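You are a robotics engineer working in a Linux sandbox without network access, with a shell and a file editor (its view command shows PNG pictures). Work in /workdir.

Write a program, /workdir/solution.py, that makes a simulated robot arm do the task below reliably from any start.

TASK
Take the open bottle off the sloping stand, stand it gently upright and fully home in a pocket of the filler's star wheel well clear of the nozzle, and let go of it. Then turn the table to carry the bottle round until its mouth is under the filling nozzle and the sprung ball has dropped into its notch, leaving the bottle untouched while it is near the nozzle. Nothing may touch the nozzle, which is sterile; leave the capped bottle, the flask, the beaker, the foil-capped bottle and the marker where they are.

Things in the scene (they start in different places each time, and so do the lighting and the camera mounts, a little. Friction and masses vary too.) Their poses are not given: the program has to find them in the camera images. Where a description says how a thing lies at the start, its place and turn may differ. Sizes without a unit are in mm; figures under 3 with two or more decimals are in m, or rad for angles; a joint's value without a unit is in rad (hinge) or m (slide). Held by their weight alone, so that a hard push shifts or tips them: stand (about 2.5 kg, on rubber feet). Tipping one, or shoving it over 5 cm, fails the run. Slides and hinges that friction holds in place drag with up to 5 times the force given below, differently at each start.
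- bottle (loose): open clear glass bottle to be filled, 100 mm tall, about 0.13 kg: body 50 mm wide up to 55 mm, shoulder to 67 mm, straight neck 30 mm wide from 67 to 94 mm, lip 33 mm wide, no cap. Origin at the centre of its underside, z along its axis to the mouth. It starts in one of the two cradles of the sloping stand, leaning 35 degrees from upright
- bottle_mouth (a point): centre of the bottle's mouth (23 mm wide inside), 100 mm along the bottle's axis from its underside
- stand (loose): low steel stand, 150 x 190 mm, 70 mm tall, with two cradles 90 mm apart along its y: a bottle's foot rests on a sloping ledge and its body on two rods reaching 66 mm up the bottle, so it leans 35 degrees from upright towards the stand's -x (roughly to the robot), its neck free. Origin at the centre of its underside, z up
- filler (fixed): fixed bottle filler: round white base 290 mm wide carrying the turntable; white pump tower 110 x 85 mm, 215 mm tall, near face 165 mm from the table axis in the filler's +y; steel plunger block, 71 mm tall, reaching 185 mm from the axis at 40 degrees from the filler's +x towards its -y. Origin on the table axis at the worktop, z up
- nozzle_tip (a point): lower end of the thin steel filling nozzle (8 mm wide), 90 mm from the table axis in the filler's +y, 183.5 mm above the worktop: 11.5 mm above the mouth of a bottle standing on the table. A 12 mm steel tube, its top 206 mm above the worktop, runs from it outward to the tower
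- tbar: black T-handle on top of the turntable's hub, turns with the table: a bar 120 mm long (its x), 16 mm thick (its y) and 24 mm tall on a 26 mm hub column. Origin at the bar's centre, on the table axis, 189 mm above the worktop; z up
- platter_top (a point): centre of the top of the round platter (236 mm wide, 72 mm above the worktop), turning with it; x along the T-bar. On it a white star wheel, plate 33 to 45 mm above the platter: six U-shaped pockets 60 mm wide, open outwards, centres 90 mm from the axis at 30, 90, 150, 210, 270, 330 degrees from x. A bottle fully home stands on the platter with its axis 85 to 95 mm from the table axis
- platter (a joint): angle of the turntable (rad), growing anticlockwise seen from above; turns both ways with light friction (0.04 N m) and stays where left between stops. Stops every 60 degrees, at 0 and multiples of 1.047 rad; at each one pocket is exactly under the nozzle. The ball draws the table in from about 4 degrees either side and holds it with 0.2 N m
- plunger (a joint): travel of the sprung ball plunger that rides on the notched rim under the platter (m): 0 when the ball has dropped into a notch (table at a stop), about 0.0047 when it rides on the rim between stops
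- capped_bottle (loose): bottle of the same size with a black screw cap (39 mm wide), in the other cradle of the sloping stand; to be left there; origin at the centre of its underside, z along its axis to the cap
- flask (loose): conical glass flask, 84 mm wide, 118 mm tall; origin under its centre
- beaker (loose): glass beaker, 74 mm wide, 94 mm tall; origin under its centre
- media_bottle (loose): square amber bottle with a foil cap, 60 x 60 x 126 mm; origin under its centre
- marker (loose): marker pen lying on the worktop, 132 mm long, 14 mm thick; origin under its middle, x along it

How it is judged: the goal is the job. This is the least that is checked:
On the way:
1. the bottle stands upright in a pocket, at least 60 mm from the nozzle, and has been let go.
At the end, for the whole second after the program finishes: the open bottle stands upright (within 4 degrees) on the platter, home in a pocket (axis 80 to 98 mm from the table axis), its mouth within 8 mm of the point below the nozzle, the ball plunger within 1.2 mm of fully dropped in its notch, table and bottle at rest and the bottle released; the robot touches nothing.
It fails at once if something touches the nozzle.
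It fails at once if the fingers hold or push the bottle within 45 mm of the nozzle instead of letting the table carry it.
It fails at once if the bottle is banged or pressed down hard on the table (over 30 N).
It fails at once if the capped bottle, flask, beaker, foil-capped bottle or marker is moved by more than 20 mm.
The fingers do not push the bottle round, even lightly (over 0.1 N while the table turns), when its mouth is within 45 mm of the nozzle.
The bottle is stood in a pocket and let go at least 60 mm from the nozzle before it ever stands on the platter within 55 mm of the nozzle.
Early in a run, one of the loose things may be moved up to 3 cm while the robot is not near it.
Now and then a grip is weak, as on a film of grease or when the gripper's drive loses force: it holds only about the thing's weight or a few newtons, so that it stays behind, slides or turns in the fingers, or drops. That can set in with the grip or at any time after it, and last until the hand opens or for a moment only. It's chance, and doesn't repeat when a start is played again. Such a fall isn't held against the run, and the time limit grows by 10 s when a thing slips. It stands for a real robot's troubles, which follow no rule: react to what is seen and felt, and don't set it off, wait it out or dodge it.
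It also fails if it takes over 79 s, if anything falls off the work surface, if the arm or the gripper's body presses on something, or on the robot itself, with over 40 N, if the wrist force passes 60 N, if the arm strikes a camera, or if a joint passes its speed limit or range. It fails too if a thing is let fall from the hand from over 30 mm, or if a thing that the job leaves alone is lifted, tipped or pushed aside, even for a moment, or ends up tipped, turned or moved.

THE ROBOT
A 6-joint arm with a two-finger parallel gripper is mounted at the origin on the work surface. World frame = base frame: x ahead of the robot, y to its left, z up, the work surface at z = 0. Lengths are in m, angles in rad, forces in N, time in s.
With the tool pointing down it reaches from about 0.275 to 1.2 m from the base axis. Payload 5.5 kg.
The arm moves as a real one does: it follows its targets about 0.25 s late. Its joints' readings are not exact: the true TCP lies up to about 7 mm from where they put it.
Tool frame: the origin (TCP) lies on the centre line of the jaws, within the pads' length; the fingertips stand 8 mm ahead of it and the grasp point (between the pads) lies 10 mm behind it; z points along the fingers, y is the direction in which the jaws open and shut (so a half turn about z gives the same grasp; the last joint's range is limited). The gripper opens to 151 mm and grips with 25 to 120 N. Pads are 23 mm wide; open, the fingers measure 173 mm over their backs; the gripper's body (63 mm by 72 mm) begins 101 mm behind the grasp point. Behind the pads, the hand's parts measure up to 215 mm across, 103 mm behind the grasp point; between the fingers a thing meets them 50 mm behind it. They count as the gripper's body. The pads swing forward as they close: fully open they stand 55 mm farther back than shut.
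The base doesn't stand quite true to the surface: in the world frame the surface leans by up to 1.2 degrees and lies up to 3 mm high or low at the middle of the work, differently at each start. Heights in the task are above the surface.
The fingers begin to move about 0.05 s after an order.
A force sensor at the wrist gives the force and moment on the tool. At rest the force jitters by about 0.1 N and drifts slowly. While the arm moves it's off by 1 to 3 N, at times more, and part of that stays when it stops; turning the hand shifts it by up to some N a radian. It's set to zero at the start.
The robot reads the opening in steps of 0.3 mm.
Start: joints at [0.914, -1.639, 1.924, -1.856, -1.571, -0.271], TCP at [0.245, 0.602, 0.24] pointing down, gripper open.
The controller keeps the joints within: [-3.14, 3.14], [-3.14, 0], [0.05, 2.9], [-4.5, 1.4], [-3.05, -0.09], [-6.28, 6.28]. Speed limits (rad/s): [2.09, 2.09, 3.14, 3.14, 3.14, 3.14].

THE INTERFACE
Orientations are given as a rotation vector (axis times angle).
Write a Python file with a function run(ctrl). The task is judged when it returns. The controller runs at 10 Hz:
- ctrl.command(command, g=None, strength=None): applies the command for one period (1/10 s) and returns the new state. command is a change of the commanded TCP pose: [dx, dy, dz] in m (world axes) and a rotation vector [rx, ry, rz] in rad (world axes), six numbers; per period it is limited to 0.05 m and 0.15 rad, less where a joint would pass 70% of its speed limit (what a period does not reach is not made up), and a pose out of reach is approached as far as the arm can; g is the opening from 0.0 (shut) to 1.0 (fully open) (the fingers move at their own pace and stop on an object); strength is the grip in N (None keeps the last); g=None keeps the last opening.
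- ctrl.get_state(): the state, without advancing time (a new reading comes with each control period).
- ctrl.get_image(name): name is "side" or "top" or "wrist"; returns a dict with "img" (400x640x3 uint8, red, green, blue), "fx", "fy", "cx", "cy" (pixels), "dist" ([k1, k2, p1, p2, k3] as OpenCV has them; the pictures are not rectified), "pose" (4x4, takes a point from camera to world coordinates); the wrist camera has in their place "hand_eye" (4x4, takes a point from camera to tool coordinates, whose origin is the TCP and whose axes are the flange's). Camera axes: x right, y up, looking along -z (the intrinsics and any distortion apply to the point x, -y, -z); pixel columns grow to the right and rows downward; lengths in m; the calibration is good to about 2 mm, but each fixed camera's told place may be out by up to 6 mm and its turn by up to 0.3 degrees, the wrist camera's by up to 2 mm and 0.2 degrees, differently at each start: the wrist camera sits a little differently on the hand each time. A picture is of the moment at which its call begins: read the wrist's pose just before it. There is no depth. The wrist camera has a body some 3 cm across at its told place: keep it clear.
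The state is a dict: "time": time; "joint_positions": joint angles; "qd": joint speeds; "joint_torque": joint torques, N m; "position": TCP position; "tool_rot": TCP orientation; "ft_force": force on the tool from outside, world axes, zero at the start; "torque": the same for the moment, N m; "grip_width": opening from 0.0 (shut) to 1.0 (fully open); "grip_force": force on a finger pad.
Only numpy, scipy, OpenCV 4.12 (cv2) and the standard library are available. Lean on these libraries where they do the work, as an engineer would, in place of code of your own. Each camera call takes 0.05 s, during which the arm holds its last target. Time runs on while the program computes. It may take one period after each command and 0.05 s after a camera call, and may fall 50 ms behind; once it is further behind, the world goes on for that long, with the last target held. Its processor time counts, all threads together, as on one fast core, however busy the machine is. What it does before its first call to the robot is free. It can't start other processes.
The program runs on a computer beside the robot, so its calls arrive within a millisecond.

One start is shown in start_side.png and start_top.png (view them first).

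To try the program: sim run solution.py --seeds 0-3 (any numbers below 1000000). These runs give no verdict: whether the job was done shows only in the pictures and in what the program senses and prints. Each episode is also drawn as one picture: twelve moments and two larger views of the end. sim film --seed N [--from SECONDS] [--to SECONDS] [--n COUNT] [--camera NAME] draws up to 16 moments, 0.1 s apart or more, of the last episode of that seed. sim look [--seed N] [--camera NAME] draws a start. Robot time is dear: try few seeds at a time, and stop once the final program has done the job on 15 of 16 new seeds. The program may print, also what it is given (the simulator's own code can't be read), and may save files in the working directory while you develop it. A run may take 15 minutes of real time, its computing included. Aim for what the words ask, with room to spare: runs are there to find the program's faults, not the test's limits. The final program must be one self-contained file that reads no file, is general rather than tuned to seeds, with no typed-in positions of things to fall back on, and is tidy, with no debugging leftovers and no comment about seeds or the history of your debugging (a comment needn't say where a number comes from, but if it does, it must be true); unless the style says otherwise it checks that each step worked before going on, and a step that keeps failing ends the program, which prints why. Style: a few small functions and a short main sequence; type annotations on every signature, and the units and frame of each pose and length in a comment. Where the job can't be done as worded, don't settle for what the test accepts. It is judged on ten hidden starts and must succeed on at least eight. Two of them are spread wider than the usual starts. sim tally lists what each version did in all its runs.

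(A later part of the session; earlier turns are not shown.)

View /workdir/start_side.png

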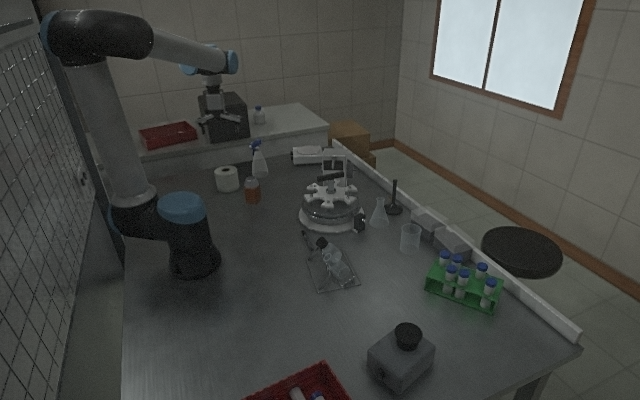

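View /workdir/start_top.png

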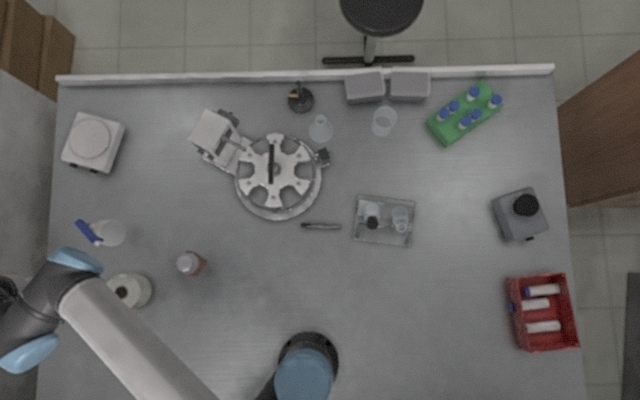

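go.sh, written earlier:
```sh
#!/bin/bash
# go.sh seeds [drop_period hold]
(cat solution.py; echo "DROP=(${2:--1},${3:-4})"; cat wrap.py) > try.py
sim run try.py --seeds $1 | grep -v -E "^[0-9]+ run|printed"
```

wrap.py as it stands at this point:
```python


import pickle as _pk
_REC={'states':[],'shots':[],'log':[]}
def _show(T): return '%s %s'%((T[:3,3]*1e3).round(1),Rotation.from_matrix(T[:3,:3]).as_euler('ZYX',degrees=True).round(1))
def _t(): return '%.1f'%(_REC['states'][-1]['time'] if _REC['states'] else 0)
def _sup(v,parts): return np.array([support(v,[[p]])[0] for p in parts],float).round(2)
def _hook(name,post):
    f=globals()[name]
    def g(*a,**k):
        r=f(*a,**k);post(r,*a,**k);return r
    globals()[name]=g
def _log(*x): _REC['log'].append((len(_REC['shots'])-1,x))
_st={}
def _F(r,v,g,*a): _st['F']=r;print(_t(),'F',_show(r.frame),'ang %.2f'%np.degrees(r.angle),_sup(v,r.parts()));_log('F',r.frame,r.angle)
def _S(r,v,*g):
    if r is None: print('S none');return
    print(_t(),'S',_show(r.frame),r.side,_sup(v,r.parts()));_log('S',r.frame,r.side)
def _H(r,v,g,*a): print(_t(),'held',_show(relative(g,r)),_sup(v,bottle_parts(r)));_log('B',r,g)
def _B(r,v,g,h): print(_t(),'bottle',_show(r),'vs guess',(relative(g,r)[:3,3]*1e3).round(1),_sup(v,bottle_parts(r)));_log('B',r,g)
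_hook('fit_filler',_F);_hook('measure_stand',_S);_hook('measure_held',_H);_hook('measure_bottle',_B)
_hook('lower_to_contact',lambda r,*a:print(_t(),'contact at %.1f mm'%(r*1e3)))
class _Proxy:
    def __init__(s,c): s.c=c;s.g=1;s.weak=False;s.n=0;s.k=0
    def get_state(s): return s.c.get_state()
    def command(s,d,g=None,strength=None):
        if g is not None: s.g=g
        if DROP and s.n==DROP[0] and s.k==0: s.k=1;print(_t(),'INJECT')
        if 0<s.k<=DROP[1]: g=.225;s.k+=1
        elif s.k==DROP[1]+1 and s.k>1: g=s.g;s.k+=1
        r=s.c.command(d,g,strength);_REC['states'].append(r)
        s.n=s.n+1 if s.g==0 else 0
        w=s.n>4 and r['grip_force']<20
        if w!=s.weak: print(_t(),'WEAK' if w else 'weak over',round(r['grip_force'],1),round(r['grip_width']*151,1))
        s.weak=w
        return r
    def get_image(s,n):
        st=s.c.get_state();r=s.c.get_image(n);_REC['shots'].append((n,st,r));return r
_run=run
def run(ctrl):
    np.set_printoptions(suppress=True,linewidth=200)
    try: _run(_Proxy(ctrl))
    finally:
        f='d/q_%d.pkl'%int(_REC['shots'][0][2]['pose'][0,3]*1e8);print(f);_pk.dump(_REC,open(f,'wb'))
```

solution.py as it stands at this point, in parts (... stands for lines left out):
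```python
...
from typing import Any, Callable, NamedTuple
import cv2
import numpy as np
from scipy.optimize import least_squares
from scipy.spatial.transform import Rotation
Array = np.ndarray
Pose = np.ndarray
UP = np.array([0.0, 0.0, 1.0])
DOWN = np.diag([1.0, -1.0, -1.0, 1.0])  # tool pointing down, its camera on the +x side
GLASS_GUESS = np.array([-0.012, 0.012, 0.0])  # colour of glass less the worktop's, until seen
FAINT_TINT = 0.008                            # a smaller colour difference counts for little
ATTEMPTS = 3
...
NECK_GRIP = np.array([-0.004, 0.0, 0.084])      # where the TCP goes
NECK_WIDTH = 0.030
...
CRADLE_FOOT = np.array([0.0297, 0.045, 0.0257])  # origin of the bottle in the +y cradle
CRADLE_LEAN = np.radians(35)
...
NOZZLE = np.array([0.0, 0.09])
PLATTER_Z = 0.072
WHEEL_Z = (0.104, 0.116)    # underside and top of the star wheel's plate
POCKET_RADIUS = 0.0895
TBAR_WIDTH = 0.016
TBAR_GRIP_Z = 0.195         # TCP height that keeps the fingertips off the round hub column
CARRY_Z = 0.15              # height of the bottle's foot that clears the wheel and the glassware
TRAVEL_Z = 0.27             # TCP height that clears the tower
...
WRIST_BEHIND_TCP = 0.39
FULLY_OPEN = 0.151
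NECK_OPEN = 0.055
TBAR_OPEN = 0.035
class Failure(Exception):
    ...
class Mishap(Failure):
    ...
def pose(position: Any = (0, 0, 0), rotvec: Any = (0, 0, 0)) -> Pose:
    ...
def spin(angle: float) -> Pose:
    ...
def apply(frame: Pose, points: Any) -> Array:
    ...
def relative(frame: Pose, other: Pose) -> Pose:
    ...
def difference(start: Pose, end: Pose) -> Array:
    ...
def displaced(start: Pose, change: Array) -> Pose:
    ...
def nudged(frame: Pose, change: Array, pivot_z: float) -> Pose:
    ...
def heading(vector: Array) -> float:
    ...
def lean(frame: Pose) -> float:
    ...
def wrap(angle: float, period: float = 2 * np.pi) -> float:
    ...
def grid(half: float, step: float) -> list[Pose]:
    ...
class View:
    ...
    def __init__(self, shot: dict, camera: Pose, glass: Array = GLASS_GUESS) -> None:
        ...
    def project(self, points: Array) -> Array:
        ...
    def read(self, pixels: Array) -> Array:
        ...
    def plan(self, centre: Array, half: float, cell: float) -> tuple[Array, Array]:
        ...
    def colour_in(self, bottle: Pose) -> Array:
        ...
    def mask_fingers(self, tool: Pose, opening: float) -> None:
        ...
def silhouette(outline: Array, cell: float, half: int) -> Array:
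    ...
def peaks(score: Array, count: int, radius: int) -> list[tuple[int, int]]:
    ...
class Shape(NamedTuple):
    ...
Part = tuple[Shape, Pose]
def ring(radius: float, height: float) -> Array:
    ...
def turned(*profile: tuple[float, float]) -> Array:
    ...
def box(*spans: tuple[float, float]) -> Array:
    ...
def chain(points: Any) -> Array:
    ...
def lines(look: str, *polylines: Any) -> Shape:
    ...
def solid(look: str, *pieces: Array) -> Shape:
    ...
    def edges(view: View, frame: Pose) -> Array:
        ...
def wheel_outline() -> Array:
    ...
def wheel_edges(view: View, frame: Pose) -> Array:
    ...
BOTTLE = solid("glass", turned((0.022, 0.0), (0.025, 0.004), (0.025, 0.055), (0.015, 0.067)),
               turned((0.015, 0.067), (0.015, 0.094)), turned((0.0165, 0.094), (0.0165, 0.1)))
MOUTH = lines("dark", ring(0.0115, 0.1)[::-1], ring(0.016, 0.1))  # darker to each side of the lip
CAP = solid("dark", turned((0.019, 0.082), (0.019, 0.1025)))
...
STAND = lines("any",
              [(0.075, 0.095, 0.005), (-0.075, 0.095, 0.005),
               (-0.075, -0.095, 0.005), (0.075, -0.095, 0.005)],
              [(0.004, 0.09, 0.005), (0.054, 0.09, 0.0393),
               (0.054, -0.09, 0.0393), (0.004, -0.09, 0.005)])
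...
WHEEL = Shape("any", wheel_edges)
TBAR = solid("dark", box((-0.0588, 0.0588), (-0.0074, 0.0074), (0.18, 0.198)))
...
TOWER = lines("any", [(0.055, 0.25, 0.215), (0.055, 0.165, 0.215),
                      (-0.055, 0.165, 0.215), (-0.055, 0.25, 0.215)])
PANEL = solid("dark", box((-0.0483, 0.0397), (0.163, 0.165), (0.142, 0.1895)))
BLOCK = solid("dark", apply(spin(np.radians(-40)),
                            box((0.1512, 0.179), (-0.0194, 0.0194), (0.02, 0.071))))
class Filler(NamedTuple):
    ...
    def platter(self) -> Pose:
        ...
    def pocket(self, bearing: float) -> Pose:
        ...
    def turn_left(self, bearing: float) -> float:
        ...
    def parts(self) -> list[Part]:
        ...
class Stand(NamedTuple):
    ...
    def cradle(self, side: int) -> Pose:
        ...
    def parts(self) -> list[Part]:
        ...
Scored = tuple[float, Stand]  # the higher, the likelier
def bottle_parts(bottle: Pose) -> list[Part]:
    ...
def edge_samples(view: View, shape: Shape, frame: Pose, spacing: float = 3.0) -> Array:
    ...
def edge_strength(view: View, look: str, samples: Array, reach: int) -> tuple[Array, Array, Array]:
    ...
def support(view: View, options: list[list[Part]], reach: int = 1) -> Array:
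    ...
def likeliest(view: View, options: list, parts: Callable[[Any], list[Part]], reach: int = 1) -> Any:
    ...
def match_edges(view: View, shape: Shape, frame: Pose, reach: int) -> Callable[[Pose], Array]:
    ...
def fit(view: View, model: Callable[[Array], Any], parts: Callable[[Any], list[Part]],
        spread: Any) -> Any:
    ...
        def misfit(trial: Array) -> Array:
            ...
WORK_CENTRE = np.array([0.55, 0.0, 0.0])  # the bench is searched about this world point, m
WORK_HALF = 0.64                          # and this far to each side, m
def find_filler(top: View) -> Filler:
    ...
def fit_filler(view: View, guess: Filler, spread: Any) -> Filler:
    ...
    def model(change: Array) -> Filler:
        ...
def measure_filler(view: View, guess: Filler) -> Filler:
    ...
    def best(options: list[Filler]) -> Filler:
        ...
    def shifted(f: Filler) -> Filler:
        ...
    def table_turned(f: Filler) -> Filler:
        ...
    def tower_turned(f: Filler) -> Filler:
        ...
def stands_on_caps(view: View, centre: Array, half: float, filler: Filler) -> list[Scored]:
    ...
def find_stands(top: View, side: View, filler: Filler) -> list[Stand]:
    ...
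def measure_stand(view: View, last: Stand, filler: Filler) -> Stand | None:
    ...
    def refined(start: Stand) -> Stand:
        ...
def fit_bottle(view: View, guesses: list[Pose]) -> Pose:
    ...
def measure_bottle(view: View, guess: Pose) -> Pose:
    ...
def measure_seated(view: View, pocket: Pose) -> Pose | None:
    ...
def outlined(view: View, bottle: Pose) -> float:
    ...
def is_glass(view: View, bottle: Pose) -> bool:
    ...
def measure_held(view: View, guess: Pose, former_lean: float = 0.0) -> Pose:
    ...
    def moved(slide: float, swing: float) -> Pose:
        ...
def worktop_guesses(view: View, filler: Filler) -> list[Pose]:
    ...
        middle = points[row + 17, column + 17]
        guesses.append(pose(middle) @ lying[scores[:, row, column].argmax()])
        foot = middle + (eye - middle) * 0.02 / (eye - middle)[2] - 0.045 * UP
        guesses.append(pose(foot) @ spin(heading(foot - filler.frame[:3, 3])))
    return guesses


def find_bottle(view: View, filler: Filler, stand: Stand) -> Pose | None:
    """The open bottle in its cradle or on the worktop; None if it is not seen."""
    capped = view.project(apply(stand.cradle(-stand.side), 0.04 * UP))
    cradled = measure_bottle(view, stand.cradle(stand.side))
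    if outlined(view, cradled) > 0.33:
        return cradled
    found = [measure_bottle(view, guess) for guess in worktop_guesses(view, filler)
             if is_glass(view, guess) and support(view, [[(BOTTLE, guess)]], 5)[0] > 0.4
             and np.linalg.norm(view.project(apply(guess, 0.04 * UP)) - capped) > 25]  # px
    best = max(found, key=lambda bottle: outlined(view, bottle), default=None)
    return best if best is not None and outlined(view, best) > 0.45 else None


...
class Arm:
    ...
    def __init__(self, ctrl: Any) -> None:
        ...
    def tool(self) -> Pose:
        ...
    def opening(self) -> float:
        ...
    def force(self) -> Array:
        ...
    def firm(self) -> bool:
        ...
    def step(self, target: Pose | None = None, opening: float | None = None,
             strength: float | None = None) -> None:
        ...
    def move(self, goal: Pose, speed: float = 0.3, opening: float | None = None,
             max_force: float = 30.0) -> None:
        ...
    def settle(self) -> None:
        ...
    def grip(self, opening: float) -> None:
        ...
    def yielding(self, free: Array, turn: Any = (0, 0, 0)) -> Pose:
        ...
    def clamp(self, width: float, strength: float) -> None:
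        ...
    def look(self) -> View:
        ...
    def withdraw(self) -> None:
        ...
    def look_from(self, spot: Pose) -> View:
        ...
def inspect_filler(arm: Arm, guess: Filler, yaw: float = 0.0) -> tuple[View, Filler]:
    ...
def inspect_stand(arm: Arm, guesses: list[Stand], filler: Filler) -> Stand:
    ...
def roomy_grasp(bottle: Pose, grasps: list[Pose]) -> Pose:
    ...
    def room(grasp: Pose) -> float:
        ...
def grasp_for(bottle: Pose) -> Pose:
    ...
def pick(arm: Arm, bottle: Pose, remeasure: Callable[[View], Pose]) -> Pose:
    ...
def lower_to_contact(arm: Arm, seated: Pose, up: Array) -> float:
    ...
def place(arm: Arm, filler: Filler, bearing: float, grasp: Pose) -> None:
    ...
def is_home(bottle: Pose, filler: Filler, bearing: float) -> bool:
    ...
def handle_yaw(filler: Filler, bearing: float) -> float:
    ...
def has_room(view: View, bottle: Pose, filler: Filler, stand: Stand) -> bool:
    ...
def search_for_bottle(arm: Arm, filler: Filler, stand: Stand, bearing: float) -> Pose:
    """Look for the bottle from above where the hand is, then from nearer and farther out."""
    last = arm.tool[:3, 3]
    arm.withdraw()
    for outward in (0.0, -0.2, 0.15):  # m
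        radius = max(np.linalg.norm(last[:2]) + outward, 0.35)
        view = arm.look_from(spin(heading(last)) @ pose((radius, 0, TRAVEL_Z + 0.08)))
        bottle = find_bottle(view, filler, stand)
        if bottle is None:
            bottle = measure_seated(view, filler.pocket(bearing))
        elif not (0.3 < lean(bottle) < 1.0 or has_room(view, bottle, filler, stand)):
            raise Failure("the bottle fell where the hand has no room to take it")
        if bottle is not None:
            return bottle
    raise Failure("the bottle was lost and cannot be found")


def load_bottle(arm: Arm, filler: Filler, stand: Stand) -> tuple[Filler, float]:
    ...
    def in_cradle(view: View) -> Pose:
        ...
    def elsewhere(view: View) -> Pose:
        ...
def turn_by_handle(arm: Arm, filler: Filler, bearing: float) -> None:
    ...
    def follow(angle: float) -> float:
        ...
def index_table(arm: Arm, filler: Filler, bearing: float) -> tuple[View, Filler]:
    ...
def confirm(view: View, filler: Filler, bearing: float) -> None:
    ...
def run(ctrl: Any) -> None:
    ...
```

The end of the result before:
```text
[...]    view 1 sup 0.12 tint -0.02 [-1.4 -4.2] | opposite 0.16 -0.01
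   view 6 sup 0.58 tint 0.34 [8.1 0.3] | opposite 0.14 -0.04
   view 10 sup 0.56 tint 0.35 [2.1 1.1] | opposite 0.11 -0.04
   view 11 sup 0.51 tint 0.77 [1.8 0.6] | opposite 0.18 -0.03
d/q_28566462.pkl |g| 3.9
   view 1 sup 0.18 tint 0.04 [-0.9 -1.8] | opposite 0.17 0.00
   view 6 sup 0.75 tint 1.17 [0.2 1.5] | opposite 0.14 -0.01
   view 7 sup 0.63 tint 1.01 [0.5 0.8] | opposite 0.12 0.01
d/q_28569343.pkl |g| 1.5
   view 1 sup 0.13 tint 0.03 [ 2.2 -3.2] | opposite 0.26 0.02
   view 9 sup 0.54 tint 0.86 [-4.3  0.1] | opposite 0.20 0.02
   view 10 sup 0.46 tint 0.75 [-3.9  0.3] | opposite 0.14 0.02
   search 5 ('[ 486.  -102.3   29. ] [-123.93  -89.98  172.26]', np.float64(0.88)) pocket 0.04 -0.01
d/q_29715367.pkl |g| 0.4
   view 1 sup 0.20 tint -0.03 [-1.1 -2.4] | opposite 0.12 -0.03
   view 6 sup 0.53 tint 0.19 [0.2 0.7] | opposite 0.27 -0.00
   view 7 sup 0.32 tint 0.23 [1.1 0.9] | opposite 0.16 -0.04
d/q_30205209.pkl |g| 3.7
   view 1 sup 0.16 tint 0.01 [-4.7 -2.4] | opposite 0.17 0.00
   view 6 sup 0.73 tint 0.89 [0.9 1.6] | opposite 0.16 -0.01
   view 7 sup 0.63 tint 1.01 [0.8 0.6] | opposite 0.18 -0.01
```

```bash
cd /workdir; python3 - <<'E'
s=open('solution.py').read()
def rep(a,b):
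    global s
    assert s.count(a)==1,a
    s=s.replace(a,b)
rep('''def find_bottle(view: View, filler: Filler, stand: Stand) -> Pose | None:
    """The open bottle in its cradle or on the worktop; None if it is not seen."""
''','''def find_fallen(view: View, filler: Filler, stand: Stand) -> Pose | None:
    """The open bottle on the worktop; None if it is not seen there."""
''')
rep('''    cradled = measure_bottle(view, stand.cradle(stand.side))
    if outlined(view, cradled) > 0.33:
        return cradled
''','')
rep('''outlined(view, best) > 0.45''','''outlined(view, best) > 0.65''')
rep('''        bottle = find_bottle(view, filler, stand)
        if bottle is None:
            bottle = measure_seated(view, filler.pocket(bearing))
        elif not (0.3 < lean(bottle) < 1.0 or has_room(view, bottle, filler, stand)):
            raise Failure("the bottle fell where the hand has no room to take it")
        if bottle is not None:
            return bottle
''','''        if outlined(view, cradled := measure_bottle(view, stand.cradle(stand.side))) > 0.33:
            return cradled
        if (seated := measure_seated(view, filler.pocket(bearing))) is not None:
            return seated
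        if (fallen := find_fallen(view, filler, stand)) is not None:
            if not has_room(view, fallen, filler, stand):
                raise Failure("the bottle fell where the hand has no room to take it")
            return fallen
''')
open('solution.py','w').write(s)
w=open('wrap.py').read()
w=w.replace("def _B(r,v,g,h): print","def _B(r,v,g):\n    if r is None: print(_t(),'no bottle');return\n    print").replace("_hook('measure_bottle',_B)","_hook('measure_bottle',_B);_hook('measure_seated',_B)")
w=w.replace("r=s.c.get_image(n);_REC","r=s.c.get_image(n)\n        if n=='side': return r\n        _REC")
open('wrap.py','w').write(w)
E
mkdir -p old; cp d/q_25585908.pkl d/q_29715367.pkl old/; ./go.sh 308-310 | cut -c1-200
```

```text
seed 308: ran (44.75 s, 1.3 s of it while the program computed)
  peaks (forces smoothed over 0.04 s; joint_speed as a share of its limit): {'wrist_N': 16.18, 'joint_speed': 0.58}
    3.4 F [500.8 178.3   2.8] [-18.8  -1.5   0.5] ang 20.91 [0.93 1.   0.79 0.62]
    5.6 S [ 592.8 -253.5   -0.7] [-15.2  -1.4  -1. ] -1 [0.79 1.   0.48]
    7.5 S [ 592.6 -253.3   -0.1] [-15.7  -1.3  -1.1] -1 [0.77 0.98 0.44]
    13.7 held [3.  0.2 0.3] [ 0.  -1.3 -0.2] [0.28 0.38]
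    16.3 F [498.9 174.5   2.1] [-18.8  -1.5   0.5] ang 21.11 [0.48 0.21 0.   0.18]
    16.3 held [-1.4 -0.   0.9] [-0.   1.1 -0.1] [0.32 0.4 ]
    25.3 contact at -1.1 mm
    29.1 F [494.7 177.2   2.9] [-18.4  -0.8   0.1] ang 20.54 [0.89 0.99 0.78 0.59]
    29.1 bottle [498.   85.3  75.5] [-89.6  -0.7   1.1] vs guess [2.6 0.9 0.4] [0.5  0.62]
    43.3 F [500.7 178.3   2.8] [-18.8  -1.5   0.4] ang 180.17 [0.94 0.99 0.78 0.5 ]
    43.3 bottle [527.6 265.6  75.5] [74.3 -0.7 -1.1] vs guess [ 2.4  0.5 -0. ] [0.46 0.32]
    Done: the mouth is 2.1 mm from the point below the nozzle, the table 0.17 degrees from its stop.
    d/q_25585908.pkl
seed 309: ran (44.07 s, 1.32 s of it while the program computed)
  peaks (forces smoothed over 0.04 s; joint_speed as a share of its limit): {'wrist_N': 15.46, 'joint_speed': 0.55}
    3.9 F [486.8   5.7   4.5] [-13.3   0.1   0.9] ang 20.67 [0.9  0.98 0.71 0.59]
    5.7 S [ 575.5 -312.6   -3.7] [-28.2   0.7   0.6] -1 [0.78 0.97 0.84]
    7.6 S [ 576.1 -313.    -3.9] [-28.2   0.7   0.6] -1 [0.7  0.94 0.84]
    13.7 held [ 0.9 -0.  -3.6] [-0.  -0.5  0. ] [0.44 0.06]
    15.7 F [485.9   3.6   4.3] [-13.4   0.1   0.9] ang 20.69 [0.55 0.09 0.   0.61]
    15.7 held [2.  0.3 3.3] [ 0.  -1.1  0. ] [0.45 0.49]
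    24.6 contact at -0.8 mm
    28.4 F [484.1   5.8   5.4] [-12.9   0.4   0.7] ang 20.33 [0.95 0.99 0.78 0.7 ]
    28.4 bottle [495.5 -83.3  76.5] [-83.6   0.7   0.3] vs guess [-0.7 -0.3  0.3] [0.85 0.49]
    42.6 F [486.8   5.7   4.7] [-13.3   0.1   0.9] ang 180.05 [0.93 0.98 0.74 0.53]
    42.6 bottle [506.6  91.8  78.8] [77.9 -1.1  0.5] vs guess [0.  0.6 0.6] [0.84 0.46]
    Done: the mouth is 0.8 mm from the point below the nozzle, the table 0.05 degrees from its stop.
    d/q_27453690.pkl
seed 310: ran (44.5 s, 1.75 s of it while the program computed)
  peaks (forces smoothed over 0.04 s; joint_speed as a share of its limit): {'wrist_N': 16.08, 'joint_speed': 0.57}
    3.7 F [473.3 162.3  -0.4] [-9.9 -0.1 -1.2] ang 20.83 [0.95 0.99 0.76 0.64]
    6.1 S [ 488.  -297.8    6.8] [-29.2  -0.6  -1.2] 1 [0.75 1.   0.52]
    8.1 S [ 488.1 -297.1    6.4] [-29.2  -0.4  -1.2] 1 [0.64 1.   0.81]
    14.3 held [0.6 0.4 0.6] [-0.  -0.3  0.2] [0.41 0.55]
    16.6 F [471.8 160.4  -0.8] [-9.9 -0.  -1.1] ang 21.01 [0.55 0.14 0.   0.58]
    16.6 held [-0.6 -0.3  0.2] [-0.   0.5 -0.1] [0.34 0.3 ]
    25.1 contact at 0.7 mm
    28.9 F [469.7 163.2   0.7] [-9.6  0.5 -1.2] ang 20.53 [0.98 1.   0.8  0.76]
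    28.9 bottle [488.2  76.8  73.7] [-73.   -1.3  -0.3] vs guess [ 0.1  0.6 -0.4] [0.63 0.42]
    43.1 F [473.1 162.8  -0.6] [-9.8  0.1 -1. ] ang 179.87 [0.93 1.   0.78 0.7 ]
    43.1 bottle [488.9 252.3  69.6] [81.8  0.7  0.2] vs guess [ 0.2  0.  -0.3] [0.33 0.39]
    Done: the mouth is 0.3 mm from the point below the nozzle, the table 0.13 degrees from its stop.
    d/q_29715367.pkl
seed 308 drawn, picture: /workdir/pics/film_98_308.png
seed 309 drawn, picture: /workdir/pics/film_98_309.png
seed 310 drawn, picture: /workdir/pics/film_98_310.png
```

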